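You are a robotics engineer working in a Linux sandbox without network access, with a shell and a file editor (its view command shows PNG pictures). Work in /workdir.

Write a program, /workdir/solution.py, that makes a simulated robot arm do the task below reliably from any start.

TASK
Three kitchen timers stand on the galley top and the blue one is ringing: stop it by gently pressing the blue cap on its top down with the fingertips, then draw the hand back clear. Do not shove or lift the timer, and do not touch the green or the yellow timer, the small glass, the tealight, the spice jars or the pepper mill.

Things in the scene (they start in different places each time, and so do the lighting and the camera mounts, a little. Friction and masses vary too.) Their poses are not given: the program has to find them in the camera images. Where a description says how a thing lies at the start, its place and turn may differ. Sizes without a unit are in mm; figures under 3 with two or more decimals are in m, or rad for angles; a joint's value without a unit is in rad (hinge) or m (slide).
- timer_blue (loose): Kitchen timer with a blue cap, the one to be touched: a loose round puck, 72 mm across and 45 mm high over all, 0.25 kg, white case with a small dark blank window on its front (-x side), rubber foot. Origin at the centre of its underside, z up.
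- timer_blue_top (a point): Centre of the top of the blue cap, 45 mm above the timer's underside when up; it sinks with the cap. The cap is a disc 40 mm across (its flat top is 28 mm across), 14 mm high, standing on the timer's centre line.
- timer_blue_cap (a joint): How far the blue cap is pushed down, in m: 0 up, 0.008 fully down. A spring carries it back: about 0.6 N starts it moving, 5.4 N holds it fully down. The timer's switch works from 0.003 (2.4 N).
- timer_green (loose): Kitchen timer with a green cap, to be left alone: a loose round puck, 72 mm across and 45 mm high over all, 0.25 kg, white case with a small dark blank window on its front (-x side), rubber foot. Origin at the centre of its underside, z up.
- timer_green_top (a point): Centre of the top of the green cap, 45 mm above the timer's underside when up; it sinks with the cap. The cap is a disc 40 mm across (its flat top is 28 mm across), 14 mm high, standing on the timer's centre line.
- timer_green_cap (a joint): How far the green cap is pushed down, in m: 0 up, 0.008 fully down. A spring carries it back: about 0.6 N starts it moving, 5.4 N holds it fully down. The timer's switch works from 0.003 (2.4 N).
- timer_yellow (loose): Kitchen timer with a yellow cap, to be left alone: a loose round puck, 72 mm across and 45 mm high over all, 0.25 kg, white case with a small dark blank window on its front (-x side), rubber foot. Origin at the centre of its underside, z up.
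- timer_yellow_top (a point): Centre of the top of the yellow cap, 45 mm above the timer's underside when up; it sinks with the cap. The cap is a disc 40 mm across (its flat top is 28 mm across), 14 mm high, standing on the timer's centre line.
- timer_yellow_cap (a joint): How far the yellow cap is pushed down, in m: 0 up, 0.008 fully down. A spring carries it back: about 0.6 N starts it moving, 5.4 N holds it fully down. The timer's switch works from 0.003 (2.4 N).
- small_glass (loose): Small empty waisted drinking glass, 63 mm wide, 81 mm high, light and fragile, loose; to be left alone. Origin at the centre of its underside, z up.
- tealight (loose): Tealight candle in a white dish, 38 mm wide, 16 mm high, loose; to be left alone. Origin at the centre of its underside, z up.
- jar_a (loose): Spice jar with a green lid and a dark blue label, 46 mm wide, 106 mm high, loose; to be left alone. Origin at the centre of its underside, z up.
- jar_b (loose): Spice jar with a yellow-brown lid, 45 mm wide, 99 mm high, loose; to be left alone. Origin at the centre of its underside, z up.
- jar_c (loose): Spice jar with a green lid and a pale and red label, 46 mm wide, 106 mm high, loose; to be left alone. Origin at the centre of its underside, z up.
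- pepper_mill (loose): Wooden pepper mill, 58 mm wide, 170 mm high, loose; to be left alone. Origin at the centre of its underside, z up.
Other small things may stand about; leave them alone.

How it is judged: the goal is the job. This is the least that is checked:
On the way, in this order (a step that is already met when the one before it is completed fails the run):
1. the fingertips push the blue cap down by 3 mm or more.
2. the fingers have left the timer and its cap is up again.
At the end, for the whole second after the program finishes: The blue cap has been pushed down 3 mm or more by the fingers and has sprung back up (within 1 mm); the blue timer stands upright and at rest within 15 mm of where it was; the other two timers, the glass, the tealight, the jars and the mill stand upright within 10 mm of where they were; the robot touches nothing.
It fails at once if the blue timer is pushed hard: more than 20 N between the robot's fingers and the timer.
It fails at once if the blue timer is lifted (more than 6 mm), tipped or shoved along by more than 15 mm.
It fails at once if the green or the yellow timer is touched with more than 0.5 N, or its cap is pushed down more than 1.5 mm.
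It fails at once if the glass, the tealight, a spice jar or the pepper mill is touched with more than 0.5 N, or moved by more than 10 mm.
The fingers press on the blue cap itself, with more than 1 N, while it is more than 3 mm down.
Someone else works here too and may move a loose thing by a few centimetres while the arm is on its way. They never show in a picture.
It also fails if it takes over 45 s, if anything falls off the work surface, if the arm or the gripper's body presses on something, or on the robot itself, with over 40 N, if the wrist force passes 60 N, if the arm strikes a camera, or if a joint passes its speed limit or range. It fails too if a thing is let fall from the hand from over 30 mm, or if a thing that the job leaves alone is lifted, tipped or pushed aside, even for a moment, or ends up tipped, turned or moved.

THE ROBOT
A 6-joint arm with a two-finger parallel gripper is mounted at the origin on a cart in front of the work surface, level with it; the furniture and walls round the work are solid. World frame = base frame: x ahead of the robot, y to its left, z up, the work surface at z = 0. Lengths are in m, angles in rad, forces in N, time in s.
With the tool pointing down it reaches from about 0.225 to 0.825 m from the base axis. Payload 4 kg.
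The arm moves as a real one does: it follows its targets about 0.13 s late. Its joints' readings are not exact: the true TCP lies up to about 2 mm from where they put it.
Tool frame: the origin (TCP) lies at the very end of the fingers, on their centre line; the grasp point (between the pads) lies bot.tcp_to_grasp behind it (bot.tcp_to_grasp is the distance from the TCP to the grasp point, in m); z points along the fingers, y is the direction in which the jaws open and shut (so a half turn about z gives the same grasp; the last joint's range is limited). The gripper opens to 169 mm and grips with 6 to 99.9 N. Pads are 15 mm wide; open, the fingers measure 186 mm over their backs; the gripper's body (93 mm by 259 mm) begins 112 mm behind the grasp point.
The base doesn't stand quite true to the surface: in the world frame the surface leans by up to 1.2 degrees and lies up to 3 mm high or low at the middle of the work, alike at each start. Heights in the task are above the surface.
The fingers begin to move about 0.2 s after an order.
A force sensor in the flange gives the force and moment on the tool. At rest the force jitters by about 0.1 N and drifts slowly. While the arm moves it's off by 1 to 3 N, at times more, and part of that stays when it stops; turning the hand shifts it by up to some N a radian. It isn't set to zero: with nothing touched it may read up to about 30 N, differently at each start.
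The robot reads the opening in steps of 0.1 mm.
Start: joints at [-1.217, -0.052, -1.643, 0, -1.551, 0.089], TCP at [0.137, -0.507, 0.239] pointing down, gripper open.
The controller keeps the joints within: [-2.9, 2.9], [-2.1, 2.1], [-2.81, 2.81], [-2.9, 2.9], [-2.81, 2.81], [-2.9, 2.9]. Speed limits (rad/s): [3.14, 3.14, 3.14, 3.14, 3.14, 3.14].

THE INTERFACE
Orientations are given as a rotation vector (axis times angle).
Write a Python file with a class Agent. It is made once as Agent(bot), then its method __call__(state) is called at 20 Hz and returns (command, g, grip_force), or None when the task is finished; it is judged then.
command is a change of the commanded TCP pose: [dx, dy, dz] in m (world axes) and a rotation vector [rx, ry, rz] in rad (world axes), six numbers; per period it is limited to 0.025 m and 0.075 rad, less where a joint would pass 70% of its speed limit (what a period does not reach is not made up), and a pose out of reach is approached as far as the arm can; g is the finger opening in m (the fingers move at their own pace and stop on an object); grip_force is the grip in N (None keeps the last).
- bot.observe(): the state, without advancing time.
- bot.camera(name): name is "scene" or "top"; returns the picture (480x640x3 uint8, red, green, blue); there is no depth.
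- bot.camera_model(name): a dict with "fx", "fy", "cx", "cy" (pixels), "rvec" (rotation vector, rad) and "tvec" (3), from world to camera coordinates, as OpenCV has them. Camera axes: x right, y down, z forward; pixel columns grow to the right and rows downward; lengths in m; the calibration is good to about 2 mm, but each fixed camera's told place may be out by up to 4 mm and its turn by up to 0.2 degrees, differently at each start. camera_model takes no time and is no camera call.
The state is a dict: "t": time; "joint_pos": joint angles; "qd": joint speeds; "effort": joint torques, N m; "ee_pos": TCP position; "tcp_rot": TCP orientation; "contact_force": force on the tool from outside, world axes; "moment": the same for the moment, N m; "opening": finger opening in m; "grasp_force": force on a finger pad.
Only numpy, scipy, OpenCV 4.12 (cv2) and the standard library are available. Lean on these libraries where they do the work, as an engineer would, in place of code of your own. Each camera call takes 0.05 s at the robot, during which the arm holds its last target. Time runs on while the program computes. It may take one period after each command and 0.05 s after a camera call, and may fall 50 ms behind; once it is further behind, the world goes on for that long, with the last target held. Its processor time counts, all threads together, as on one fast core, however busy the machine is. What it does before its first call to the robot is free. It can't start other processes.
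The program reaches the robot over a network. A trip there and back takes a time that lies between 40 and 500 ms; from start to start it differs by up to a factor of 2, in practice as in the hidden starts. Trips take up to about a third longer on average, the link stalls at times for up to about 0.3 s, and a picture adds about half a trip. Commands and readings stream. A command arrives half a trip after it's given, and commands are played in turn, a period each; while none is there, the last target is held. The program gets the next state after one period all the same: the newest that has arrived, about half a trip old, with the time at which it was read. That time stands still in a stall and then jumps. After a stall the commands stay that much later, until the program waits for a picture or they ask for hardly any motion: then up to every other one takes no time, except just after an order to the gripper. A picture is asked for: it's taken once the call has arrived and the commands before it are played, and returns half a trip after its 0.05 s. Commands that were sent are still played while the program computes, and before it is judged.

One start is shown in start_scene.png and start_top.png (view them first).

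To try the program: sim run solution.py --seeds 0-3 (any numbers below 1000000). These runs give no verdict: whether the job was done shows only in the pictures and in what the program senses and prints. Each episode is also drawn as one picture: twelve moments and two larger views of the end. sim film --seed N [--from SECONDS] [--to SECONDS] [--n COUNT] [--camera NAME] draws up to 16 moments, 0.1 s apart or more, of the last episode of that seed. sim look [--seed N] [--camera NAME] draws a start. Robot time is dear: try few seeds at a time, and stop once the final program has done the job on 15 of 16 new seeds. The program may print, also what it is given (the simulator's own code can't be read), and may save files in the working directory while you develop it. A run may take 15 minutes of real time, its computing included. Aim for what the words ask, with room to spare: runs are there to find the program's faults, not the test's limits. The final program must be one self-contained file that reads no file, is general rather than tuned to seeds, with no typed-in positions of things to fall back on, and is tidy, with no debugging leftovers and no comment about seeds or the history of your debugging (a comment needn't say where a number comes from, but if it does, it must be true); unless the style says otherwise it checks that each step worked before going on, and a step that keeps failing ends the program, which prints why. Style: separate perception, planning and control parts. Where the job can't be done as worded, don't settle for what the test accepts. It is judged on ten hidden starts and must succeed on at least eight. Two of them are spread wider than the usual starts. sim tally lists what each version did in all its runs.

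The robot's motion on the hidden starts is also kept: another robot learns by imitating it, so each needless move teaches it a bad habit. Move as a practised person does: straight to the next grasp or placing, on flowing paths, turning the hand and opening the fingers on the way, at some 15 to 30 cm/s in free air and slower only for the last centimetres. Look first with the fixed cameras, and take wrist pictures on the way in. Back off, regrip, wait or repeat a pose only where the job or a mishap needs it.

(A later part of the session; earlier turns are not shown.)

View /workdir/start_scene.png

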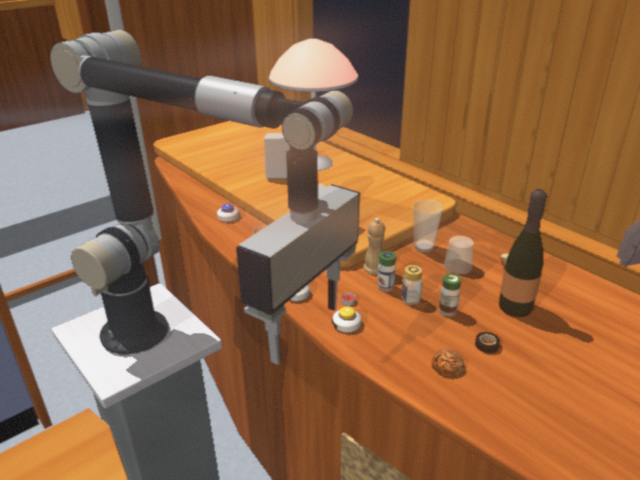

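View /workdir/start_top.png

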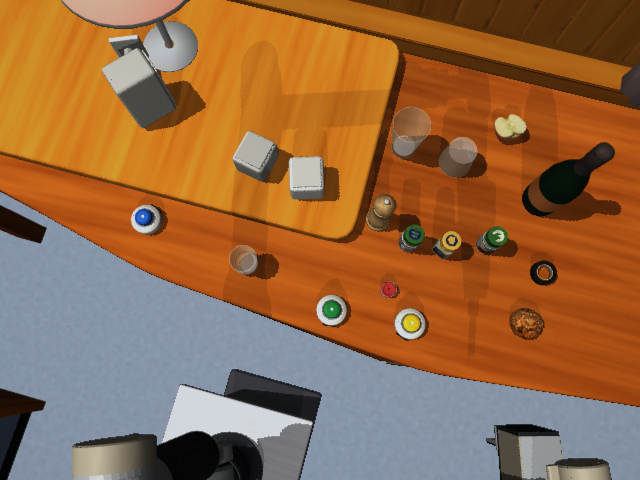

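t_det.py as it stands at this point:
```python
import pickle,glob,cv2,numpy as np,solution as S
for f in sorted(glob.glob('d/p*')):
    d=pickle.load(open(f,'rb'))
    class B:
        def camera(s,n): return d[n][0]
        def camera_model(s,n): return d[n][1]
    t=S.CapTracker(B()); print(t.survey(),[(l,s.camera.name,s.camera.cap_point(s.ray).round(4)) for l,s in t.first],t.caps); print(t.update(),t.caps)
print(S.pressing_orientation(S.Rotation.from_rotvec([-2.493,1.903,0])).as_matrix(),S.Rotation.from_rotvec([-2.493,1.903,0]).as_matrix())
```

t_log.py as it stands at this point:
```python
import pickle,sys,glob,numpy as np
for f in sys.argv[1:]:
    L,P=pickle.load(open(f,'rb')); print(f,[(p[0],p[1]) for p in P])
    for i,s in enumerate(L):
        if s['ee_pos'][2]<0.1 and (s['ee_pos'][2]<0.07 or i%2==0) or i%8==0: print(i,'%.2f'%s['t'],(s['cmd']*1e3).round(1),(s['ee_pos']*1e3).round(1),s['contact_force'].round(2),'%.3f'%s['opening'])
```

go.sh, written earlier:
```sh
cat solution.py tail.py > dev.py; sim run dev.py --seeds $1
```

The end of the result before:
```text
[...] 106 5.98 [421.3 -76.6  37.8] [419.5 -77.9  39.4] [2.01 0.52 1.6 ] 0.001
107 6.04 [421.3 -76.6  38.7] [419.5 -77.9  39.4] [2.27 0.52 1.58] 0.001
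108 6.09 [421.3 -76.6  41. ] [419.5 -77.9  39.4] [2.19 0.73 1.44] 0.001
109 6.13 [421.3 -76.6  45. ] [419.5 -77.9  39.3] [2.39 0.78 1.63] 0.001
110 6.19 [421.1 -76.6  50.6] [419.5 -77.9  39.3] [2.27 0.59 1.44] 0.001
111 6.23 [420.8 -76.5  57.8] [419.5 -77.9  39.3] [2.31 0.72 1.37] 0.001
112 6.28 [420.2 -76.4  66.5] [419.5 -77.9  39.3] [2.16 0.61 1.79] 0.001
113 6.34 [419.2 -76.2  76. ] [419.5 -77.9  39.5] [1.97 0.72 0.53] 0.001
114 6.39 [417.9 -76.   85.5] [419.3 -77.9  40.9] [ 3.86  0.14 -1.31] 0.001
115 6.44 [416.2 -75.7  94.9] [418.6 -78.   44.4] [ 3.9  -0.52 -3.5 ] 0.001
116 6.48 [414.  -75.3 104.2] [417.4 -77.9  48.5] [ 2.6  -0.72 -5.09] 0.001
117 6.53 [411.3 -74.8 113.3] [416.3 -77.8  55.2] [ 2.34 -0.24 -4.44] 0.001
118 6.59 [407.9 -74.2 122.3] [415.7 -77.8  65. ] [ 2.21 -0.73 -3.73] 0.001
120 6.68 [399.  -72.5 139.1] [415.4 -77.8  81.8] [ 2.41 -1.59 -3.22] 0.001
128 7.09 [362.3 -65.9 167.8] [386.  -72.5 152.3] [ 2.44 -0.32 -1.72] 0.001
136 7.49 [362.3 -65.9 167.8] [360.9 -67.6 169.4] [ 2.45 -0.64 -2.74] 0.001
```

```bash
cd /workdir; cat > solution.py <<'E'
"""Stop the ringing timer: press its blue cap with the closed fingertips, then draw back.

The fixed cameras find the caps, the hand sweeps to a point just above the blue one, one more
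picture shows whether it has been moved meanwhile, and the wrist force guides the press.
"""
from collections import deque, namedtuple

import cv2
import numpy as np
from scipy.interpolate import BPoly
from scipy.spatial.transform import Rotation

PERIOD = 0.05
UP = np.array([0.0, 0.0, 1.0])

CAP_TOP = 0.045           # above the surface
CAP_MIDDLE = 0.038        # height of the centre of the cap's outline
CAP_PROFILE = ((0.020, 0.033), (0.020, 0.040), (0.014, 0.045))    # (radius, height)
CAP_PRELOAD = 0.6         # N
CAP_STIFFNESS = 600.0     # N/m
SWITCH_DEPTH = 0.003


# ---------------------------------------------------------------- perception

CAP_HUES = {"blue": (100, 135), "green": (48, 85), "yellow": (21, 36)}
SATURATION_FLOORS = (35, 55, 80, 115)     # the hand's shadow can wash a cap out
STANDING_RADIUS = 0.04    # how far the two cameras may disagree about a cap
MOVED_RADIUS = 0.12       # how far round its last place a cap is looked for

Sighting = namedtuple("Sighting", "camera colour ray")


class Camera:
    """A fixed pinhole camera. A ray is (x/z, y/z, 1) in the camera's axes."""

    def __init__(self, bot, name):
        model = bot.camera_model(name)
        self.name = name
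        self.matrix = np.array([[model["fx"], 0, model["cx"]], [0, model["fy"], model["cy"]], [0, 0, 1]])
        self.rvec, self.tvec = np.array(model["rvec"], float), np.array(model["tvec"], float)
        self.rotation = Rotation.from_rotvec(self.rvec).as_matrix()
        self.centre = -self.rotation.T @ self.tvec

    def ray(self, pixel):
        return np.linalg.solve(self.matrix, [*pixel, 1.0])

    def cap_point(self, ray):
        """Where the ray meets the height of a cap on a level surface."""
        direction = self.rotation.T @ ray
        return self.centre + direction * (CAP_MIDDLE - self.centre[2]) / direction[2]

    def cap_outline(self, point):
        """The outline, in pixels, of a cap standing at this point."""
        turn = np.linspace(0, 2 * np.pi, 24, endpoint=False)
        ring = np.column_stack([np.cos(turn), np.sin(turn), np.zeros_like(turn)])
        rims = np.vstack([r * ring + (point[0], point[1], z) for r, z in CAP_PROFILE])
        pixels, _ = cv2.projectPoints(rims, self.rvec, self.tvec, self.matrix, None)
        return cv2.convexHull(pixels.astype(np.float32))


def coloured_blobs(hsv, colour):
    """Convex hulls of the small blobs of a colour, at each saturation floor."""
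    low, high = CAP_HUES[colour]
    for floor in SATURATION_FLOORS:
        mask = cv2.inRange(hsv, (low, floor, 30), (high, 255, 255))
        for contour in cv2.findContours(mask, cv2.RETR_EXTERNAL, cv2.CHAIN_APPROX_SIMPLE)[0]:
            size = cv2.boundingRect(contour)[2:]
            if min(size) >= 6 and max(size) <= 30:
                yield cv2.convexHull(contour)


def cap_likeness(hsv, hull, outline):
    """0 to 1: how well a blob matches a cap's outline, and whether the white case borders it."""
    corner = np.maximum(hull.min(axis=(0, 1)) - 6, 0)
    right, bottom = hull.max(axis=(0, 1)) + 7
    saturation = hsv[corner[1]:bottom, corner[0]:right, 1]
    blob = cv2.fillConvexPoly(np.zeros_like(saturation), hull - corner, 1)
    model = cv2.fillConvexPoly(np.zeros_like(saturation), np.round(outline - corner).astype(np.int32), 1)
    border = cv2.dilate(blob, np.ones((9, 9), np.uint8)) > cv2.dilate(blob, np.ones((3, 3), np.uint8))
    white = np.mean(saturation[border] < 0.6 * np.median(saturation[blob > 0]))
    return np.sum(blob & model) / np.sum(blob | model) * min(white / 0.4, 1.0)


def find_cap(camera, hsv, colour, near, radius):
    """The best sighting of a cap within radius of near (anywhere if that is None), or None."""
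    best, best_likeness = None, 0.55
    for hull in coloured_blobs(hsv, colour):
        moments = cv2.moments(hull)
        if moments["m00"] < 20:
            continue
        ray = camera.ray((moments["m10"] / moments["m00"], moments["m01"] / moments["m00"]))
        point = camera.cap_point(ray)
        if near is not None and np.linalg.norm(point[:2] - near[:2]) > radius:
            continue
        likeness = cap_likeness(hsv, hull, camera.cap_outline(point))
        if likeness > best_likeness:
            best, best_likeness = Sighting(camera, colour, ray), likeness
    return best


def fit_caps(sightings):
    """Least-squares cap positions from (label, sighting) pairs; one position per label.

    The cameras' mounting errors and the surface's height and lean are fitted along with them,
    held near zero by their tolerances. Returns the cap tops by label, and the misfit.
    """
    shift, turn, height, lean, pixel_noise = 0.002, 0.002, 0.003, 0.012, 0.5
    cameras = sorted({s.camera.name for _, s in sightings})
    labels = sorted({label for label, _ in sightings})
    spread = np.array([height, lean, lean] + ([shift] * 3 + [turn] * 3) * len(cameras))
    errors, unknowns = len(spread), len(spread) + 2 * len(labels)
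    middle = np.mean([s.camera.cap_point(s.ray)[:2] for _, s in sightings], axis=0)

    rows, values = [np.eye(errors, unknowns) / spread[:, None]], [np.zeros(errors)]
    for label, (camera, _, ray) in sightings:
        point = camera.cap_point(ray)
        local = camera.rotation @ point + camera.tvec
        motion = np.zeros((3, unknowns))      # of the point in camera axes, per unknown
        motion[:, :3] = np.outer(camera.rotation[:, 2], [1, *(point[:2] - middle)])
        at = 3 + 6 * cameras.index(camera.name)
        motion[:, at:at + 6] = np.hstack([np.eye(3), np.cross(np.eye(3), local).T])
        at = errors + 2 * labels.index(label)
        motion[:, at:at + 2] = camera.rotation[:, :2]
        across = np.c_[np.eye(2), -ray[:2]] * camera.matrix[0, 0] / (local[2] * pixel_noise)
        rows.append(across @ motion)
        values.append(across @ camera.rotation[:, :2] @ point[:2])
    rows, values = np.vstack(rows), np.concatenate(values)
    fit = np.linalg.lstsq(rows, values, rcond=None)[0]

    tops = {label: np.array([*xy, CAP_TOP + fit[:3] @ [1, *(xy - middle)]])
            for label, xy in zip(labels, fit[errors:].reshape(-1, 2))}
    return tops, np.sum((rows @ fit - values) ** 2)


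class CapTracker:
    """Keeps the position of the blue cap's top; the other two caps tie the cameras together."""

    MOVE_PENALTY = 10.0   # misfit that taking a timer as moved has to explain

    def __init__(self, bot):
        self.bot = bot
        self.top, self.scene = Camera(bot, "top"), Camera(bot, "scene")
        self.surveyed = []
        self.caps = {}

    @property
    def blue(self):
        return self.caps["blue"]

    def look(self, camera, expected, radius=None):
        hsv = cv2.cvtColor(self.bot.camera(camera.name), cv2.COLOR_RGB2HSV)
        found = (find_cap(camera, hsv, colour, near, radius) for colour, near in expected.items())
        return {s.colour: s for s in found if s is not None}

    def survey(self):
        """Find the timers with both cameras. False if the top camera does not show the blue one."""
        above = self.look(self.top, dict.fromkeys(CAP_HUES))
        if "blue" not in above:
            return False
        expected = {colour: self.top.cap_point(s.ray) for colour, s in above.items()}
        aside = self.look(self.scene, expected, STANDING_RADIUS)
        self.surveyed = [*above.items(), *aside.items()]
        self.caps, _ = fit_caps(self.surveyed)
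        return True

    def update(self):
        """Look under the hand from the side; one timer may have been moved. False if blue is not seen."""
        seen = self.look(self.scene, self.caps, MOVED_RADIUS)
        if "blue" not in seen:
            return False
        options = []
        for moved in (None, *seen):
            labelled = [("moved" if colour == moved else colour, s) for colour, s in seen.items()]
            tops, misfit = fit_caps(self.surveyed + labelled)
            if moved:
                tops[moved] = tops.pop("moved")
                misfit += self.MOVE_PENALTY
            options.append((misfit, tops))
        self.caps = min(options, key=lambda option: option[0])[1]
        return True


class CapFeeler:
    """Tells from the wrist force how far the fingertips have pushed the cap down."""

    TOUCH_FORCE = 1.0

    def __init__(self, clear_height):
        self.clear_height = clear_height      # above this, any force is the sensor's offset
        self.offsets = deque(maxlen=7)
        self.recent = deque(maxlen=3)
        self.height = self.free_height = None
        self.force = self.depth = 0.0

    def read(self, state):
        self.height, raw = state["ee_pos"][2], state["contact_force"][2]
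        if not self.offsets or self.height > self.clear_height or raw - np.median(self.offsets) < CAP_PRELOAD:
            self.offsets.append(raw)
        self.force = raw - np.median(self.offsets)
        if not self.touching:
            self.free_height = self.height
        self.depth = max(self.force - CAP_PRELOAD, 0.0) / CAP_STIFFNESS
        self.recent.append(self.height + self.depth)

    @property
    def touching(self):
        return self.force > self.TOUCH_FORCE

    @property
    def top(self):
        """Height of the cap's top at rest; before the touch, the highest it can be."""
        return np.median(self.recent)

    @property
    def switched(self):
        """Both the spring's force and the travel against it say that the switch has worked."""
        return self.depth > 1.5 * SWITCH_DEPTH and self.free_height - self.height > SWITCH_DEPTH


# ------------------------------------------------------------------ planning

TRAVEL_SPEED = 0.28
FEEL_SPEED = 0.018
LOOK_GAP = 0.05           # fingertips above the cap for the last picture
FEEL_GAP = 0.010          # from here down the hand feels its way
PASSING_HEIGHT = 0.20     # the sweep bends down from here, above the jars and the glass


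def pressing_orientation(current):
    """Fingers straight down, the gripper's long side along the counter, clear of the tall things behind."""
    options = [Rotation.from_matrix(np.diag([-side, side, -1.0])) for side in (1, -1)]
    return min(options, key=lambda option: (option * current.inv()).magnitude())


def timed_curve(controls, speed, end_speed=0.0, acceleration=0.7, braking=0.6):
    """Points along a Bezier curve, one a period, from rest up to speed and down to end_speed."""
    curve = BPoly(np.array(controls)[:, None, :], [0, 1])(np.linspace(0, 1, 200))
    along = np.r_[0, np.cumsum(np.linalg.norm(np.diff(curve, axis=0), axis=1))]
    pace = np.sqrt(np.minimum(2 * acceleration * along, end_speed ** 2 + 2 * braking * (along[-1] - along)))
    pace = np.minimum(pace, speed)
    time = np.r_[0, np.cumsum(2 * np.diff(along) / (pace[1:] + pace[:-1]))]
    ticks = np.linspace(0, time[-1], int(np.ceil(time[-1] / PERIOD)) + 1)[1:]
    return np.column_stack([np.interp(ticks, time, axis) for axis in curve.T])


def plan_sweep(start, cap):
    """One arc over the other things that comes down on the cap from above."""
    above = np.array([*cap[:2], PASSING_HEIGHT])
    return timed_curve([start, (start + 3 * above) / 4, above, cap + LOOK_GAP * UP], TRAVEL_SPEED, 0.08)


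def plan_descent(start, cap):
    """Take up any sideways error first, then brake softly, so as not to upset the force reading."""
    end = cap + FEEL_GAP * UP
    above = np.array([*end[:2], (2 * start[2] + end[2]) / 3])
    return timed_curve([start, above, above, end], 0.15, FEEL_SPEED, braking=0.2)


def plan_withdrawal(start):
    """Straight up off the cap, bending back towards the robot."""
    back = -0.06 * np.array([*start[:2], 0]) / np.linalg.norm(start[:2])
    return timed_curve([start, start + 0.12 * UP, start + 0.13 * UP + back], 0.22)


def plan_return(start, home):
    """Back to where the arm hides nothing from the top camera."""
    return timed_curve([start, np.array([*start[:2], home[2]]), home], TRAVEL_SPEED)


# ------------------------------------------------------------------- control

PRESS_DEPTH = 0.0055      # midway between the switch point and the end stop
SEARCH_DEPTH = 0.009      # below the expected top, short of the timer's case
HEIGHT_DOUBT = 0.005      # how much higher than expected the cap may be
FORCE_LIMIT = 8.0
PRESS_TIMEOUT = 4.0
GRIP_FORCE = 10.0
ATTEMPTS = 3


class StepFailed(Exception):
    """A step keeps failing; the message says which."""


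class Agent:
    """Runs the job as a generator that yields one command a period."""

    def __init__(self, bot):
        self.bot = bot
        self.tracker = CapTracker(bot)
        self.state = bot.observe()
        self.position = np.array(self.state["ee_pos"])
        self.orientation = Rotation.from_rotvec(self.state["tcp_rot"])
        self.steps = self.job()

    def __call__(self, state):
        self.state = state
        try:
            return next(self.steps, None)
        except StepFailed as failure:
            print(f"Stopped: {failure}.")
            return None

    def command(self, position, turn=(0.0, 0.0, 0.0)):
        """Move the target to position, with the fingers shut."""
        step, self.position = position - self.position, position
        self.orientation = Rotation.from_rotvec(turn) * self.orientation
        return np.r_[step, turn], 0.0, GRIP_FORCE

    def follow(self, points):
        """Follow a path, easing the hand into the pressing orientation on the way."""
        turn = (pressing_orientation(self.orientation) * self.orientation.inv()).as_rotvec()
        phase = np.minimum(np.arange(len(points) + 1) / (0.9 * len(points)), 1)
        for point, share in zip(points, np.diff(phase ** 2 * (3 - 2 * phase))):
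            yield self.command(point, share * turn)

    def survey(self):
        """Find the timers, and take the resting arm's reading as its target."""
        if not any(self.tracker.survey() for _ in range(ATTEMPTS)):
            raise StepFailed("the blue cap cannot be found in the top picture")

    def approach(self):
        """Sweep to just above the cap and check its place."""
        yield from self.follow(plan_sweep(self.position, self.tracker.blue))
        if self.state["opening"] > 0.06:
            print("fingers late", self.state["opening"])
        if not self.tracker.update():
            print("The cap is hidden from the side; feeling for it where it was last seen.")

    def press(self):
        """Push the cap past its switch point. False if no cap gives way under the fingertips.

        The target never leads the last reading by more than the cap's travel, so however late
        the readings come, the cap is not driven into its end stop.
        """
        expected = self.tracker.blue[2]
        feeler = CapFeeler(expected + HEIGHT_DOUBT)
        for _ in range(round(PRESS_TIMEOUT / PERIOD)):
            feeler.read(self.state)
            if feeler.switched:
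                return True
            goal = feeler.top - PRESS_DEPTH
            if not feeler.touching:
                goal = np.clip(goal, expected - SEARCH_DEPTH, expected)
            missed = not feeler.touching and feeler.height < expected - SEARCH_DEPTH + 0.0005
            if missed or feeler.force > FORCE_LIMIT:
                break
            yield self.command(self.position - np.clip(self.position[2] - goal, 0, FEEL_SPEED * PERIOD) * UP)
        return False

    def job(self):
        yield self.command(self.position)
        self.survey()
        # The arm has settled on its target during the pictures, so its reading gives that target.
        self.position = home = np.array(self.bot.observe()["ee_pos"])
        yield from self.approach()

        for _ in range(ATTEMPTS):
            cap = self.tracker.blue
            yield from self.follow(plan_descent(self.position, cap))
            pressed = yield from self.press()
            yield from self.follow(plan_withdrawal(self.position))
            seen = self.tracker.update()
            if pressed:
                shift = f"{1000 * np.linalg.norm((self.tracker.blue - cap)[:2]):.0f} mm" if seen else "not seen"
                print(f"The blue cap was pressed and the hand is clear; the timer's shift: {shift}.")
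                return
            print("No cap gave way under the fingertips.")
            if not seen:
                yield from self.follow(plan_return(self.position, home))
                self.survey()
                yield from self.approach()
        raise StepFailed(f"the blue cap was not pressed in {ATTEMPTS} attempts")
E
cat > t_det.py <<'E'
import pickle,glob,cv2,numpy as np,solution as S,time,sys
def scores(cam,im):
    hsv=cv2.cvtColor(im,cv2.COLOR_RGB2HSV); out=[]
    for col in S.CAP_HUES:
        r=[]
        for h in S.coloured_blobs(hsv,col):
            m=cv2.moments(h)
            if m['m00']<20: continue
            px=np.array([m['m10'],m['m01']])/m['m00']; p=cam.cap_point(cam.ray(px))
            r.append((S.cap_likeness(hsv,h,cam.cap_outline(p)),px))
        r.sort(key=lambda a:-a[0])
        if not r: out.append(col[0]+' -'); continue
        o=[a for a in r if np.linalg.norm(a[1]-r[0][1])>6]
        out.append('%s %.2f %s / %s'%(col[0],r[0][0],r[0][1].round(),'%.2f %s'%(o[0][0],o[0][1].round()) if o else '-'))
    return ' | '.join(out)
class B:
    def __init__(s,m): s.m=m
    def camera_model(s,n): return s.m
if len(sys.argv)==1:
  d=pickle.load(open('d/p0.pkl','rb'))
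  for i in range(1,25):
    n='top' if i<13 else 'scene'
    t=time.time();print(i,scores(S.Camera(B(d[n][1]),n),cv2.imread(f'pics/look_{i}.png')[...,::-1].copy()),'%.3f'%(time.time()-t))
for f in sys.argv[1:] or sorted(glob.glob('d/r*')):
    L,P=pickle.load(open(f,'rb'))
    for n,t,im,m in P[2:]: print(f,n,scores(S.Camera(B(m),n),im))
E
python3 t_det.py
```

```text
1 b 0.97 [212. 271.] / 0.04 [427. 229.] | g 0.96 [311. 280.] / 0.55 [473. 257.] | y 0.94 [459. 327.] / 0.55 [428. 230.] 0.023
2 b 0.98 [313. 294.] / 0.00 [494. 233.] | g 0.96 [452. 274.] / 0.47 [460. 224.] | y 0.97 [191. 247.] / 0.53 [404. 225.] 0.019
3 b 0.93 [435. 335.] / 0.22 [244. 392.] | g 0.92 [312. 287.] / 0.58 [415. 243.] | y 0.95 [206. 265.] / 0.43 [429. 286.] 0.033
4 b 0.95 [323. 307.] / 0.23 [256. 473.] | g 0.94 [209. 245.] / 0.50 [504. 248.] | y 0.92 [447. 333.] / 0.55 [463. 230.] 0.019
5 b 0.94 [173. 263.] / 0.40 [265. 474.] | g 0.93 [330. 291.] / 0.61 [457. 245.] | y 0.97 [468. 300.] / 0.46 [525. 450.] 0.027
6 b 0.92 [206. 255.] / 0.00 [429. 242.] | g 0.94 [418. 306.] / 0.52 [399. 223.] | y 0.92 [323. 298.] / 0.65 [562. 468.] 0.022
7 b 0.90 [234. 238.] / 0.14 [242. 394.] | g 0.84 [426. 308.] / 0.16 [409. 222.] | y 0.92 [315. 279.] / 0.40 [464. 254.] 0.026
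8 b 0.97 [188. 268.] / 0.33 [281. 473.] | g 0.97 [304. 295.] / 0.44 [454. 203.] | y 0.96 [430. 275.] / 0.44 [420. 220.] 0.018
9 b 0.91 [445. 309.] / 0.02 [ 18. 474.] | g 0.94 [195. 278.] / 0.48 [409. 205.] | y 0.94 [316. 273.] / 0.39 [438. 236.] 0.026
10 b 0.92 [180. 235.] / 0.13 [224. 439.] | g 0.95 [315. 270.] / 0.46 [499. 240.] | y 0.93 [452. 313.] / 0.40 [420. 233.] 0.022
11 b 0.91 [167. 268.] / 0.00 [485. 249.] | g 0.90 [321. 297.] / 0.53 [453. 225.] | y 0.89 [457. 286.] / 0.36 [418. 220.] 0.023
12 b 0.96 [461. 312.] / 0.04 [460. 264.] | g 0.97 [199. 262.] / 0.52 [502. 251.] | y 0.96 [304. 293.] / 0.44 [460. 266.] 0.019
13 b 0.77 [247. 234.] / 0.29 [  2. 320.] | g 0.11 [393. 275.] / 0.00 [430. 271.] | y 0.90 [392. 320.] / 0.41 [431. 277.] 0.021
14 b 0.21 [385. 286.] / 0.04 [ 14. 416.] | g 0.86 [404. 314.] / 0.52 [451. 294.] | y 0.89 [244. 231.] / 0.77 [ 97. 299.] 0.025
15 b 0.90 [358. 325.] / 0.42 [129. 129.] | g 0.46 [386. 261.] / 0.34 [447. 286.] | y 0.90 [242. 231.] / 0.71 [377. 284.] 0.028
16 b 0.45 [434. 298.] / 0.28 [119. 349.] | g 0.85 [258. 232.] / 0.33 [411. 267.] | y 0.89 [380. 335.] / 0.48 [439. 278.] 0.028
17 b 0.87 [237. 220.] / 0.00 [388.  27.] | g 0.04 [456. 277.] / 0.01 [423. 274.] | y 0.87 [408. 322.] / 0.44 [336.  98.] 0.024
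18 b 0.85 [250. 241.] / 0.28 [126. 333.] | g 0.81 [367. 319.] / 0.76 [402. 277.] | y 0.52 [323. 157.] / 0.47 [344. 108.] 0.031
19 b 0.50 [135. 171.] / 0.45 [268. 242.] | g 0.77 [379. 320.] / 0.09 [443. 260.] | y 0.49 [447. 266.] / 0.22 [431. 286.] 0.025
20 b 0.82 [237. 239.] / 0.06 [ 17. 399.] | g 0.42 [443. 294.] / 0.02 [431. 270.] | y 0.91 [380. 310.] / 0.68 [274. 140.] 0.028
21 b 0.81 [376. 328.] / - | g 0.66 [236. 238.] / - | y 0.54 [340. 107.] / 0.48 [275. 326.] 0.021
22 b 0.81 [236. 222.] / 0.62 [323.  96.] | g 0.34 [463. 280.] / 0.31 [425. 272.] | y 0.92 [397. 320.] / 0.56 [400. 259.] 0.033
23 b 0.88 [227. 222.] / 0.31 [ 14. 403.] | g 0.52 [442. 299.] / 0.02 [436. 293.] | y 0.87 [402. 321.] / 0.34 [137.  49.] 0.020
24 b 0.89 [408. 326.] / 0.37 [159. 101.] | g 0.84 [254. 232.] / 0.45 [407. 268.] | y 0.64 [425. 291.] / 0.62 [334. 236.] 0.026
d/r1799221296_8758.pkl scene b 0.90 [292. 279.] / 0.24 [386. 286.] | g 0.88 [404. 314.] / 0.59 [452. 294.] | y 0.91 [244. 231.] / 0.69 [388. 265.]
d/r1799221296_8758.pkl scene b 0.90 [292. 279.] / 0.25 [385. 286.] | g 0.88 [404. 314.] / 0.59 [451. 294.] | y 0.90 [244. 231.] / 0.68 [388. 264.]
d/r1799221297_2457.pkl scene b 0.88 [358. 326.] / 0.22 [124. 199.] | g 0.88 [296. 266.] / 0.36 [447. 286.] | y 0.90 [242. 231.] / 0.70 [377. 284.]
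d/r1799221297_2457.pkl scene b 0.91 [358. 325.] / - | g 0.87 [296. 266.] / 0.46 [386. 261.] | y 0.88 [242. 231.] / 0.69 [377. 284.]
d/r1799221297_32701.pkl scene b 0.80 [248. 235.] / 0.23 [  2. 319.] | g 0.65 [305. 259.] / 0.08 [389. 276.] | y 0.89 [392. 320.] / 0.75 [393. 281.]
d/r1799221297_32701.pkl scene b 0.89 [248. 235.] / 0.26 [  3. 320.] | g 0.64 [305. 259.] / 0.04 [397. 275.] | y 0.90 [392. 320.] / 0.46 [409. 253.]
```

```bash
cd /workdir; python3 - <<'E'
s=open('solution.py').read()
def rep(a,b):
    global s
    assert s.count(a)==1,a
    s=s.replace(a,b)
rep('''STANDING_RADIUS = 0.04    # how far the two cameras may disagree about a cap
MOVED_RADIUS = 0.12       # how far round its last place a cap is looked for

Sighting = namedtuple("Sighting", "camera colour ray")
''','''
Sighting = namedtuple("Sighting", "camera ray")
Search = namedtuple("Search", "near radius likeness")
ANYWHERE = Search(np.zeros(3), np.inf, 0.55)


def in_place(point):
    """A search for a cap that is in full view where it is known to stand."""
    return Search(point, 0.04, 0.72)


def nearby(point):
    """A search for a cap that may have been moved or be partly hidden."""
    return Search(point, 0.12, 0.55)
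''')
rep('''def find_cap(camera, hsv, colour, near, radius):
    """The best sighting of a cap within radius of near (anywhere if that is None), or None."""
    best, best_likeness = None, 0.55''','''def find_cap(camera, hsv, colour, search):
    """The best sighting of a cap that meets the search, or None."""
    best, best_likeness = None, search.likeness''')
rep("if near is not None and np.linalg.norm(point[:2] - near[:2]) > radius:","if np.linalg.norm(point[:2] - search.near[:2]) > search.radius:")
rep("Sighting(camera, colour, ray), likeness","Sighting(camera, ray), likeness")
rep("(camera, _, ray)","(camera, ray)")
rep('''    def look(self, camera, expected, radius=None):
''','''    def look(self, camera, searches):
''')
rep('''        found = (find_cap(camera, hsv, colour, near, radius) for colour, near in expected.items())
        return {s.colour: s for s in found if s is not None}''','''        found = {colour: find_cap(camera, hsv, colour, search) for colour, search in searches.items()}
        return {colour: s for colour, s in found.items() if s is not None}''')
rep("dict.fromkeys(CAP_HUES))","dict.fromkeys(CAP_HUES, ANYWHERE))")
rep('''        expected = {colour: self.top.cap_point(s.ray) for colour, s in above.items()}
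        aside = self.look(self.scene, expected, STANDING_RADIUS)
''','''        aside = self.look(self.scene, {colour: in_place(self.top.cap_point(s.ray)) for colour, s in above.items()})
''')
rep('''        seen = self.look(self.scene, self.caps, MOVED_RADIUS)
''','''        searches = {colour: in_place(top) for colour, top in self.caps.items()}
        seen = self.look(self.scene, {**searches, "blue": nearby(self.blue)})
''')
rep('''        if self.state["opening"] > 0.06:
            print("fingers late", self.state["opening"])
''','''        yield from self.await_shut_fingers()
''')
rep('''        """Find the timers, and take the resting arm's reading as its target."""
''','')
rep('''    def approach(self):''','''    def await_shut_fingers(self):
        for _ in range(round(TIMEOUT / PERIOD)):
            if self.state["opening"] < SHUT_OPENING:
                return
            yield self.command(self.position)
        raise StepFailed("the fingers do not shut")

    def approach(self):''')
s=s.replace("PRESS_TIMEOUT","TIMEOUT")
rep("GRIP_FORCE = 10.0\n","GRIP_FORCE = 10.0\nSHUT_OPENING = 0.005\n")
open('solution.py','w').write(s)
E
cat >> tail.py <<'E'
_u=CapTracker.update
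def _up(s):
    b={k:v.copy() for k,v in s.caps.items()}; r=_u(s)
    print('update',r,(s.blue*1e3).round(1),{k:((s.caps[k]-b[k])*1e3).round(1).tolist() for k in b}); return r
CapTracker.update=_up
E
cat > t_sum.py <<'E'
import pickle,sys,glob,numpy as np,os
import matplotlib; matplotlib.use('Agg'); import matplotlib.pyplot as plt
E
python3 t_sum.py; bash go.sh 3-6
```

```text
seed 3: ran (8.41 s)
  peaks (forces smoothed over 0.04 s; joint_speed as a share of its limit): {'wrist_N': 4.17, 'joint_speed': 0.22}
  printed:
    update True [ 409.  -105.2   44.5] {'blue': [0.0, -0.2, -0.1], 'green': [0.0, 0.1, 0.1], 'yellow': [-0.0, 0.1, -0.2]}
    update True [ 408.7 -105.2   44.4] {'blue': [-0.3, -0.0, -0.0], 'green': [0.1, 0.0, -0.2], 'yellow': [0.2, -0.1, 0.2]}
    The blue cap was pressed and the hand is clear; the timer's shift: 0 mm.
    d/r1799221556_29305.pkl
seed 4: ran (9.07 s)
  peaks (forces smoothed over 0.04 s; joint_speed as a share of its limit): {'wrist_N': 3.35, 'joint_speed': 0.28}
  printed:
    update True [465.1 261.   47.2] {'blue': [-0.2, -0.1, -0.4], 'green': [0.0, -0.3, -0.1], 'yellow': [0.2, -0.4, 0.1]}
    update True [465.  261.1  47.3] {'blue': [-0.1, 0.0, 0.1], 'green': [-0.1, 0.0, 0.0], 'yellow': [0.0, -0.0, -0.0]}
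    The blue cap was pressed and the hand is clear; the timer's shift: 0 mm.
    d/r1799221556_73756.pkl
seed 5: ran (8.94 s)
  peaks (forces smoothed over 0.04 s; joint_speed as a share of its limit): {'wrist_N': 3.36, 'joint_speed': 0.26}
  printed:
    update True [476.3 201.2  47. ] {'blue': [-0.2, -0.1, 0.1], 'green': [0.1, -0.3, -0.1], 'yellow': [0.2, -0.1, -0.0]}
    update True [476.1 201.3  46.5] {'blue': [-0.2, 0.0, -0.4], 'green': [-0.0, -0.2, 0.3], 'yellow': [-0.1, -0.0, -0.0]}
    The blue cap was pressed and the hand is clear; the timer's shift: 0 mm.
    d/r1799221556_13471.pkl
seed 6: ran (8.98 s)
  peaks (forces smoothed over 0.04 s; joint_speed as a share of its limit): {'wrist_N': 5.3, 'joint_speed': 0.24}
  printed:
    update True [496.1 133.4  48.3] {'blue': [0.2, -0.4, 3.3], 'green': [0.1, 0.3, -1.6], 'yellow': [0.6, 0.6, 1.2]}
    update True [495.8 133.5  48.3] {'blue': [-0.3, 0.1, -0.0], 'green': [0.1, -0.2, -0.0], 'yellow': [0.2, -0.2, -0.0]}
    The blue cap was pressed and the hand is clear; the timer's shift: 0 mm.
    d/r1799221557_31487.pkl
seed 3 drawn, picture: /workdir/pics/film_9_3.png
seed 4 drawn, picture: /workdir/pics/film_9_4.png
seed 5 drawn, picture: /workdir/pics/film_9_5.png
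seed 6 drawn, picture: /workdir/pics/film_9_6.png
4 run
Traceback (most recent call last):
  File "/workdir/t_sum.py", line 2, in <module>
    import matplotlib; matplotlib.use('Agg'); import matplotlib.pyplot as plt
    ^^^^^^^^^^^^^^^^^
ModuleNotFoundError: No module named 'matplotlib'
```

```bash
cd /workdir; cat > t_sum.py <<'E'
import pickle,sys,numpy as np
for f in sys.argv[1:]:
    L,P=pickle.load(open(f,'rb'))
    z=np.array([s['ee_pos'][2] for s in L])*1e3; F=np.array([s['contact_force'][2] for s in L]); c=np.array([s['cmd'] for s in L])*1e3
    k=z.argmin(); zz=z[:k+1]; sel=np.where(zz<zz.min()+12)[0]; sel=sel[np.abs(np.gradient(z)[sel])<1.5]
    best=min(((np.var(F[sel]-np.where(z[sel]<t,.6+.6*(t-z[sel]),0)),t) for t in np.arange(z[k],z[k]+11,.1)))
    t=best[1]; n=np.sum(z<t-3)
    j=c[:,2].argmin()
    print(f,'top %.1f depth %.1f rms %.2f  t>3mm %.2fs  track err'%(t,t-z[k],best[0]**.5,n*.05),(L[k]['ee_pos']*1e3-c[j]).round(1),'T %.1f'%L[-1]['t'],'pics',[p[1] for p in P])
E
python3 t_sum.py d/r*; python3 t_log.py d/r*_31487.pkl
```

```text
d/r1799221296_8758.pkl top 44.5 depth 5.2 rms 0.20  t>3mm 0.90s  track err [-1.8 -1.3  1.6] T 7.5 pics [0.1667, 0.4167, 3.075, 7.7917]
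d/r1799221297_2457.pkl top 40.8 depth 5.5 rms 0.21  t>3mm 0.95s  track err [-1.8 -1.3  1.5] T 6.8 pics [0.1583, 0.3583, 2.275, 6.9917]
d/r1799221297_32701.pkl top 47.7 depth 5.6 rms 0.14  t>3mm 0.95s  track err [-1.8 -1.3  1.6] T 8.5 pics [0.1333, 0.2667, 3.6833, 8.6667]
d/r1799221556_13471.pkl top 48.1 depth 4.5 rms 0.21  t>3mm 0.85s  track err [-1.7 -1.3  1.5] T 7.4 pics [0.2, 0.3917, 3.9667, 7.5917]
d/r1799221556_29305.pkl top 43.6 depth 5.0 rms 0.20  t>3mm 1.10s  track err [-1.7 -1.3  1.5] T 6.8 pics [0.225, 0.475, 2.975, 7.0333]
d/r1799221556_73756.pkl top 48.9 depth 4.6 rms 0.22  t>3mm 0.75s  track err [-1.8 -1.3  1.6] T 7.5 pics [0.225, 0.4417, 4.2333, 7.7167]
d/r1799221557_31487.pkl top 47.5 depth 4.3 rms 0.21  t>3mm 0.95s  track err [-1.8 -1.3  1.5] T 7.5 pics [0.175, 0.3417, 3.8583, 7.65]
d/r1799221557_31487.pkl [('top', 0.175), ('scene', 0.3417), ('scene', 3.8583), ('scene', 7.65)]
0 0.00 [ 139.2 -505.4  237. ] [ 139.2 -505.4  237. ] [-3.15  8.22  0.9 ] 0.169
8 0.69 [ 165.7 -458.   234.3] [ 142.  -500.6  238.4] [-3.74  6.66  1.07] 0.066
16 0.95 [ 219.3 -361.8  228.6] [ 165.3 -459.4  236.1] [-4.28  8.68  0.2 ] 0.005
24 1.49 [ 273.  -265.6  222.4] [ 209.6 -378.7  231. ] [-6.24  6.65  0.98] 0.001
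32 1.90 [ 326.6 -169.5  215.1] [ 264.4 -279.9  225.1] [-5.87  8.36  0.54] 0.001
40 2.30 [380.2 -73.6 205.3] [ 317.6 -182.9  218. ] [-6.64  8.95  1.24] 0.001
48 2.69 [433.3  21.7 189.1] [368.  -88.7 207. ] [-7.65  7.79  0.96] 0.001
56 3.09 [483.1 110.8 149.9] [421.6   6.1 192.3] [-7.17  7.99  1.47] 0.001
64 3.49 [495.9 133.8  94.2] [473.   97.  158.8] [-7.68  7.45  1.44] 0.001
66 3.96 [496.  133.6  88.2] [493.8 132.6  98.3] [-7.35  7.26  0.38] 0.001
68 4.06 [496.1 133.5  78.8] [494.4 132.7  97.1] [-8.02  7.12  2.12] 0.001
70 4.17 [496.1 133.4  71.1] [494.7 132.8  93.2] [-8.07  7.15  1.85] 0.001
72 4.27 [496.1 133.4  65.1] [494.5 132.8  85.6] [-7.8   7.3   2.25] 0.001
74 4.37 [496.1 133.4  60.8] [494.1 132.6  77.2] [-7.52  7.66  0.82] 0.001
76 4.46 [496.1 133.4  58.3] [494.  132.5  70.6] [-7.91  7.28  0.49] 0.001
77 4.51 [496.1 133.4  57.4] [494.  132.5  67.7] [-8.11  6.73  1.31] 0.001
78 4.57 [496.1 133.4  56.5] [494.1 132.4  64.8] [-7.77  6.99  1.28] 0.001
79 4.62 [496.1 133.4  55.6] [494.1 132.3  62.9] [-7.98  6.92  1.09] 0.001
80 4.67 [496.1 133.4  54.7] [494.1 132.3  61.4] [-8.03  6.66  1.41] 0.001
81 4.71 [496.1 133.4  53.8] [494.2 132.2  60.3] [-8.29  7.07  1.27] 0.001
82 4.76 [496.1 133.4  52.9] [494.3 132.2  59.3] [-7.93  6.97  1.5 ] 0.001
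83 4.81 [496.1 133.4  52. ] [494.3 132.2  58.4] [-7.87  6.94  1.26] 0.001
84 4.87 [496.1 133.4  51.1] [494.4 132.2  57.3] [-7.88  7.22  1.35] 0.001
85 4.92 [496.1 133.4  50.2] [494.4 132.2  56.4] [-7.86  7.04  1.16] 0.001
86 4.97 [496.1 133.4  49.3] [494.4 132.1  55.5] [-7.86  7.06  1.46] 0.001
87 5.02 [496.1 133.4  48.4] [494.4 132.1  54.6] [-8.28  7.29  1.67] 0.001
88 5.07 [496.1 133.4  48.3] [494.4 132.1  53.7] [-7.89  6.92  1.48] 0.001
89 5.11 [496.1 133.4  48.2] [494.3 132.1  52.9] [-7.57  6.85  0.93] 0.001
90 5.17 [496.1 133.4  47.4] [494.3 132.1  51.9] [-7.84  7.03  1.09] 0.001
91 5.21 [496.1 133.4  46.5] [494.3 132.1  51.1] [-7.97  7.02  1.1 ] 0.001
92 5.26 [496.1 133.4  45.6] [494.3 132.1  50.4] [-7.86  7.04  0.94] 0.001
93 5.31 [496.1 133.4  44.9] [494.2 132.1  50. ] [-7.97  7.13  1.29] 0.001
94 5.36 [496.1 133.4  44.5] [494.3 132.1  49.6] [-7.88  7.2   1.21] 0.001
95 5.42 [496.1 133.4  44.1] [494.4 132.1  48.9] [-8.07  7.03  1.46] 0.001
96 5.46 [496.1 133.4  43.4] [494.4 132.1  48.2] [-7.91  7.    1.76] 0.001
97 5.51 [496.1 133.4  42.8] [494.3 132.1  47.4] [-8.03  6.92  1.81] 0.001
98 5.57 [496.1 133.4  42.3] [494.3 132.1  46.8] [-8.03  6.67  2.3 ] 0.001
99 5.61 [496.1 133.4  42.3] [494.3 132.1  46.4] [-8.22  7.08  2.78] 0.001
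100 5.66 [496.1 133.4  42.3] [494.3 132.1  45.9] [-7.61  7.03  2.94] 0.001
101 5.71 [496.1 133.4  42.3] [494.3 132.1  45.3] [-8.08  7.46  3.08] 0.001
102 5.76 [496.1 133.4  42.3] [494.3 132.1  44.8] [-8.66  7.87  3.59] 0.001
103 5.81 [496.1 133.4  42.1] [494.3 132.1  44.4] [-8.57  7.35  3.5 ] 0.001
104 5.87 [496.1 133.4  41.9] [494.3 132.1  44.2] [-8.15  7.54  3.6 ] 0.001
105 5.90 [496.1 133.4  41.8] [494.3 132.1  44.1] [-8.25  7.69  3.56] 0.001
106 5.97 [496.1 133.4  41.8] [494.3 132.1  44. ] [-8.2   7.62  3.67] 0.001
107 6.01 [496.1 133.4  41.7] [494.3 132.1  43.9] [-8.25  7.65  3.67] 0.001
108 6.06 [496.1 133.4  41.7] [494.3 132.1  43.8] [-8.35  7.94  3.9 ] 0.001
109 6.12 [496.1 133.4  41.7] [494.3 132.1  43.6] [-8.49  7.73  4.1 ] 0.001
110 6.16 [496.1 133.4  41.7] [494.3 132.1  43.5] [-8.21  7.84  4.26] 0.001
111 6.21 [496.1 133.4  41.7] [494.3 132.1  43.4] [-8.16  7.92  4.36] 0.001
112 6.26 [496.1 133.4  41.7] [494.3 132.1  43.4] [-8.25  8.01  4.33] 0.001
113 6.31 [496.1 133.4  41.7] [494.3 132.1  43.3] [-8.31  7.79  4.09] 0.001
114 6.37 [496.1 133.4  41.7] [494.3 132.1  43.3] [-8.09  7.78  4.28] 0.001
115 6.42 [496.1 133.4  42.7] [494.3 132.1  43.3] [-8.24  7.98  4.51] 0.001
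116 6.46 [496.1 133.4  45.2] [494.3 132.1  43.3] [-8.03  7.67  4.32] 0.001
117 6.51 [496.  133.4  49.6] [494.3 132.1  43.3] [-8.1   8.01  4.43] 0.001
118 6.56 [495.9 133.4  55.7] [494.3 132.1  43.2] [-8.32  7.93  4.2 ] 0.001
119 6.62 [495.6 133.3  63.5] [494.3 132.1  43.2] [-8.05  8.1   4.31] 0.001
120 6.65 [495.  133.1  73.1] [494.3 132.1  43.3] [-8.08  7.78  3.67] 0.001
121 6.71 [493.9 132.8  83.9] [493.7 131.9  44.5] [-6.22  7.75  1.73] 0.001
122 6.77 [492.5 132.5  94.8] [492.4 131.4  48.4] [-7.45  7.44 -1.27] 0.001
123 6.82 [490.5 131.9 105.5] [491.3 131.   54. ] [-7.78  6.96 -0.64] 0.001
124 6.86 [487.9 131.2 116.2] [491.  130.8  60.4] [-7.65  6.77 -0.36] 0.001
125 6.91 [484.6 130.4 126.6] [491.2 130.9  69.6] [-8.15  6.2  -0.49] 0.001
126 6.97 [480.5 129.2 136.7] [490.7 130.7  81.6] [-7.28  7.02  1.1 ] 0.001
128 7.07 [468.7 126.1 154.7] [487.9 129.7 102.9] [-7.52  7.86  1.11] 0.001
136 7.47 [438.1 117.8 171.7] [450.6 119.4 169.5] [-7.34  6.41  2.04] 0.001
```

```bash
cd /workdir; python3 -c "
import pickle,glob,numpy as np
for k in ['31487','13471','29305']:
  L,P=pickle.load(open(glob.glob('d/r*_'+k+'.pkl')[0],'rb'))
  for s in L[:9]: print(s['t'],(s['cmd']*1e3).round(2),(s['ee_pos']*1e3).round(2),s['joint_pos'].round(4),s['effort'].round(1))
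  print([round(s['t'],2) for s in L[:30]])
"
```

```text
0.0 [ 139.2  -505.36  237.  ] [ 139.2  -505.36  237.  ] [-1.2157 -0.05   -1.6433  0.0035 -1.5526  0.088 ] [ -0.1 -20.2  26.7  -1.3   0.    0. ]
0.0083 [ 140.49 -503.08  236.9 ] [ 139.2  -505.36  237.  ] [-1.2157 -0.05   -1.6433  0.0035 -1.5526  0.088 ] [ -0.1 -20.2  26.7  -1.3   0.    0. ]
0.3917 [ 141.78 -500.77  236.77] [ 139.21 -505.39  237.03] [-1.2157 -0.05   -1.6432  0.0035 -1.5526  0.088 ] [ -0.1 -20.1  26.6  -1.3  -0.   -0. ]
0.45 [ 143.07 -498.46  236.63] [ 139.21 -505.39  237.04] [-1.2157 -0.05   -1.6432  0.0035 -1.5526  0.088 ] [  0.  -20.1  26.7  -1.4   0.1  -0. ]
0.4917 [ 145.96 -493.28  236.33] [ 139.21 -505.39  237.04] [-1.2157 -0.05   -1.6432  0.0035 -1.5526  0.088 ] [  1.8 -25.   23.9  -1.4   0.    0.1]
0.5417 [ 149.63 -486.71  235.95] [ 139.38 -505.43  237.52] [-1.2154 -0.0511 -1.6433  0.0035 -1.5522  0.0888] [  1.8 -26.6  18.6  -1.7   0.2   0.1]
0.5917 [ 154.13 -478.64  235.48] [ 139.71 -505.63  238.3 ] [-1.2148 -0.0544 -1.6451  0.0033 -1.5497  0.0897] [  1.8 -24.4  17.9  -1.8   0.3   0. ]
0.6417 [ 159.46 -469.08  234.93] [ 140.21 -504.1   238.57] [-1.2119 -0.059  -1.6492  0.002  -1.549   0.0911] [  2.9 -25.5  17.9  -1.5   0.    0.1]
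0.6917 [ 165.67 -457.97  234.28] [ 142.02 -500.6   238.37] [-1.2061 -0.0661 -1.6563  0.0017 -1.549   0.093 ] [  3.  -25.8  18.   -1.5  -0.    0.1]
[0.0, 0.01, 0.39, 0.45, 0.49, 0.54, 0.59, 0.64, 0.69, 0.74, 0.79, 0.85, 0.9, 0.94, 0.95, 0.95, 0.95, 0.95, 1.2, 1.24, 1.29, 1.35, 1.39, 1.45, 1.49, 1.55, 1.59, 1.64, 1.69, 1.74]
0.0 [ 139.2  -505.36  237.  ] [ 139.2  -505.36  237.  ] [-1.2157 -0.05   -1.6433  0.0035 -1.5526  0.088 ] [ -0.  -20.2  26.7  -1.3  -0.    0. ]
0.0 [ 140.39 -502.9   236.9 ] [ 139.2  -505.36  237.  ] [-1.2157 -0.05   -1.6433  0.0035 -1.5526  0.088 ] [ -0.  -20.2  26.7  -1.3  -0.    0. ]
0.45 [ 141.58 -500.41  236.77] [ 139.21 -505.39  237.04] [-1.2157 -0.05   -1.6432  0.0035 -1.5526  0.088 ] [ -0.1 -20.2  26.7  -1.3  -0.   -0. ]
0.5 [ 142.77 -497.92  236.64] [ 139.21 -505.39  237.03] [-1.2157 -0.05   -1.6432  0.0035 -1.5526  0.088 ] [ -0.  -20.1  26.7  -1.3   0.    0. ]
0.5417 [ 145.3  -492.63  236.37] [ 139.21 -505.39  237.04] [-1.2157 -0.05   -1.6432  0.0035 -1.5526  0.088 ] [  0.8 -21.7  26.   -1.3   0.    0. ]
0.6 [ 148.58 -485.76  236.01] [ 139.31 -505.4   237.27] [-1.2156 -0.0506 -1.6433  0.0035 -1.5524  0.0885] [  1.8 -27.6  19.4  -1.6   0.1   0.1]
0.65 [ 152.63 -477.26  235.56] [ 139.62 -505.68  238.13] [-1.2151 -0.0536 -1.6446  0.0034 -1.5501  0.0896] [  1.8 -24.6  17.8  -1.8   0.2   0. ]
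0.7 [ 157.41 -467.24  235.03] [ 139.64 -504.55  238.56] [-1.2135 -0.058  -1.6481  0.0023 -1.5493  0.0906] [  3.5 -24.6  18.1  -1.3   0.1   0.1]
0.75 [ 162.96 -455.62  234.42] [ 140.91 -501.93  238.5 ] [-1.2092 -0.064  -1.654   0.002  -1.5489  0.0918] [  2.8 -26.   17.8  -1.6  -0.1   0.1]
[0.0, 0.0, 0.45, 0.5, 0.54, 0.6, 0.65, 0.7, 0.75, 0.8, 0.85, 0.9, 0.95, 1.0, 1.05, 1.1, 1.15, 1.2, 1.25, 1.3, 1.35, 1.4, 1.45, 1.5, 1.55, 1.6, 1.65, 1.7, 1.75, 1.8]
0.0 [ 139.2  -505.36  237.  ] [ 139.2  -505.36  237.  ] [-1.2157 -0.05   -1.6433  0.0035 -1.5526  0.088 ] [ -0.1 -20.2  26.7  -1.3   0.   -0. ]
0.0 [ 140.42 -503.59  236.87] [ 139.2  -505.36  237.  ] [-1.2157 -0.05   -1.6433  0.0035 -1.5526  0.088 ] [ -0.1 -20.2  26.7  -1.3   0.   -0. ]
0.525 [ 141.64 -501.78  236.7 ] [ 139.21 -505.39  237.03] [-1.2157 -0.05   -1.6432  0.0035 -1.5526  0.088 ] [ -0.1 -20.2  26.7  -1.3  -0.    0. ]
0.575 [ 143.71 -498.71  236.42] [ 139.21 -505.39  237.03] [-1.2157 -0.05   -1.6432  0.0035 -1.5526  0.088 ] [ -0.1 -20.2  26.7  -1.3   0.    0. ]
0.6167 [ 147.06 -493.74  235.96] [ 139.21 -505.39  237.04] [-1.2157 -0.05   -1.6432  0.0035 -1.5526  0.088 ] [ -0.1 -20.2  26.7  -1.3   0.    0. ]
0.675 [ 151.36 -487.35  235.37] [ 139.21 -505.39  237.03] [-1.2157 -0.05   -1.6432  0.0035 -1.5526  0.088 ] [  1.4 -22.   25.7  -1.3  -0.    0. ]
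0.7333 [ 156.72 -479.4   234.63] [ 139.32 -505.36  237.21] [-1.2155 -0.0504 -1.6433  0.0035 -1.5525  0.088 ] [  1.8 -26.7  20.2  -1.6   0.2   0.1]
0.7833 [ 163.02 -470.04  233.76] [ 139.61 -505.42  238.04] [-1.215  -0.0527 -1.6439  0.0034 -1.5515  0.0879] [  1.8 -24.8  17.7  -1.7   0.4  -0.1]
0.825 [ 170.31 -459.23  232.75] [ 139.9  -505.36  238.39] [-1.2135 -0.056  -1.6465  0.0022 -1.5488  0.0873] [  5.2 -25.7  17.7  -0.9  -0.1  -0.1]
[0.0, 0.0, 0.53, 0.57, 0.62, 0.68, 0.73, 0.78, 0.82, 0.88, 0.93, 0.97, 1.02, 1.08, 1.12, 1.18, 1.23, 1.27, 1.32, 1.38, 1.42, 1.48, 1.52, 1.57, 1.62, 1.67, 1.73, 1.77, 1.82, 1.88]
```

```bash
cd /workdir; python3 - <<'E'
s=open('solution.py').read()
def rep(a,b):
    global s
    assert s.count(a)==1,a
    s=s.replace(a,b)
rep('''        yield self.command(self.position)
        self.survey()
        # The arm has settled on its target during the pictures, so its reading gives that target.
        self.position = home = np.array(self.bot.observe()["ee_pos"])
''','''        self.survey()
''')
rep("plan_return(self.position, home)","plan_return(self.position, HOME)")
rep('''        self.bot = bot
        self.tracker = CapTracker(bot)''','''        self.tracker = CapTracker(bot)''')
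rep('''        self.position = np.array(self.state["ee_pos"])
''','''        self.position = HOME
''')
rep('''PRESS_DEPTH = 0.0055      # midway between the switch point and the end stop
''','''HOME = np.array([0.137, -0.507, 0.239])   # the arm's target at the start, to which the commands add
PRESS_DEPTH = 0.0052      # between the switch point and the end stop
''')
rep("SEARCH_DEPTH + 0.0005","SEARCH_DEPTH + 0.001")
rep("np.linspace(0, 1, 200)","np.linspace(0, 1, 1000)")
rep("self.depth > 1.5 * SWITCH_DEPTH and","self.depth > 1.4 * SWITCH_DEPTH and")
open('solution.py','w').write(s)
E
mkdir -p old; mv d/r* old/; bash go.sh 7-12 | grep -v drawn; python3 t_sum.py d/r*
```

```text
seed 7: ran (8.61 s)
  peaks (forces smoothed over 0.04 s; joint_speed as a share of its limit): {'wrist_N': 3.96, 'joint_speed': 0.28}
  printed:
    update True [447.3 216.5  47.4] {'blue': [-0.1, 0.0, -0.3], 'green': [-0.3, -0.0, -0.2], 'yellow': [-0.2, -0.0, -0.1]}
    update True [447.3 216.5  47.3] {'blue': [-0.1, -0.1, -0.1], 'green': [-0.1, 0.3, 0.1], 'yellow': [-0.1, -0.0, 0.1]}
    The blue cap was pressed and the hand is clear; the timer's shift: 0 mm.
    d/r1799221644_17365.pkl
seed 8: ran (7.03 s)
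  peaks (forces smoothed over 0.04 s; joint_speed as a share of its limit): {'wrist_N': 4.33, 'joint_speed': 0.23}
  printed:
    update True [ 457.  -377.3   42.8] {'blue': [0.1, -0.3, -2.1], 'green': [-0.6, -1.1, 5.0], 'yellow': [-0.0, 0.3, 1.7]}
    update True [ 457.2 -377.3   43. ] {'blue': [0.1, -0.0, 0.2], 'green': [0.2, 0.0, -0.3], 'yellow': [0.1, -0.1, -0.1]}
    The blue cap was pressed and the hand is clear; the timer's shift: 0 mm.
    d/r1799221644_1602.pkl
seed 9: ran (8.58 s)
  peaks (forces smoothed over 0.04 s; joint_speed as a share of its limit): {'wrist_N': 3.91, 'joint_speed': 0.28}
  printed:
    update True [476.7 287.1  50. ] {'blue': [-0.2, -0.1, 0.2], 'green': [0.1, 0.0, -0.0], 'yellow': [0.0, -0.2, -0.3]}
    update True [476.6 287.1  50. ] {'blue': [-0.1, -0.0, 0.0], 'green': [0.0, -0.1, -0.0], 'yellow': [0.1, -0.1, -0.1]}
    The blue cap was pressed and the hand is clear; the timer's shift: 0 mm.
    d/r1799221645_31874.pkl
seed 10: ran (9.07 s)
  peaks (forces smoothed over 0.04 s; joint_speed as a share of its limit): {'wrist_N': 5.07, 'joint_speed': 0.29}
  printed:
    update True [441.9 274.3  49.7] {'blue': [-0.3, -0.0, -0.2], 'green': [-0.1, -0.1, -0.1], 'yellow': [0.1, -0.3, -0.1]}
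    update True [441.8 274.3  49.5] {'blue': [-0.0, 0.0, -0.2], 'green': [-0.0, -0.0, -0.0], 'yellow': [-0.1, -0.0, 0.1]}
    The blue cap was pressed and the hand is clear; the timer's shift: 0 mm.
    d/r1799221644_21330.pkl
seed 11: ran (6.82 s)
  peaks (forces smoothed over 0.04 s; joint_speed as a share of its limit): {'wrist_N': 3.88, 'joint_speed': 0.22}
  printed:
    update True [ 498.5 -410.5   41. ] {'blue': [0.1, -0.1, -0.2], 'green': [0.0, -0.1, 0.2], 'yellow': [-0.0, 0.0, 0.0]}
    update True [ 498.3 -410.3   41.2] {'blue': [-0.1, 0.2, 0.2], 'green': [-0.1, 0.2, -0.2], 'yellow': [-0.0, 0.0, -0.0]}
    The blue cap was pressed and the hand is clear; the timer's shift: 0 mm.
    d/r1799221652_48307.pkl
seed 12: ran (8.66 s)
  peaks (forces smoothed over 0.04 s; joint_speed as a share of its limit): {'wrist_N': 4.29, 'joint_speed': 0.26}
  printed:
    update False [495.1 260.5  45.3] {'blue': [0.0, 0.0, 0.0], 'green': [0.0, 0.0, 0.0], 'yellow': [0.0, 0.0, 0.0]}
    The cap is hidden from the side; feeling for it where it was last seen.
    update False [495.1 260.5  45.3] {'blue': [0.0, 0.0, 0.0], 'green': [0.0, 0.0, 0.0], 'yellow': [0.0, 0.0, 0.0]}
    The blue cap was pressed and the hand is clear; the timer's shift: not seen.
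    d/r1799221654_26712.pkl
6 run
d/r1799221644_1602.pkl top 40.6 depth 5.6 rms 0.16  t>3mm 0.50s  track err [0.4 0.3 0. ] T 5.5 pics [0.1583, 0.35, 2.4833, 5.6917]
d/r1799221644_17365.pkl top 48.5 depth 5.7 rms 0.25  t>3mm 0.55s  track err [ 0.5  0.3 -0.1] T 6.9 pics [0.2, 0.4917, 4.0833, 7.2333]
d/r1799221644_21330.pkl top 49.2 depth 5.7 rms 0.19  t>3mm 0.65s  track err [0.4 0.4 0. ] T 7.4 pics [0.175, 0.4417, 4.2833, 7.7]
d/r1799221645_31874.pkl top 49.1 depth 5.3 rms 0.22  t>3mm 0.50s  track err [0.4 0.4 0.2] T 7.0 pics [0.1583, 0.3583, 4.175, 7.2333]
d/r1799221652_48307.pkl top 40.5 depth 5.3 rms 0.20  t>3mm 0.50s  track err [ 0.4  0.2 -0.1] T 5.3 pics [0.1417, 0.325, 2.425, 5.475]
d/r1799221654_26712.pkl top 49.1 depth 5.3 rms 0.21  t>3mm 0.50s  track err [ 0.4  0.5 -0. ] T 7.0 pics [0.175, 0.4417, 4.425, 7.2917]
```

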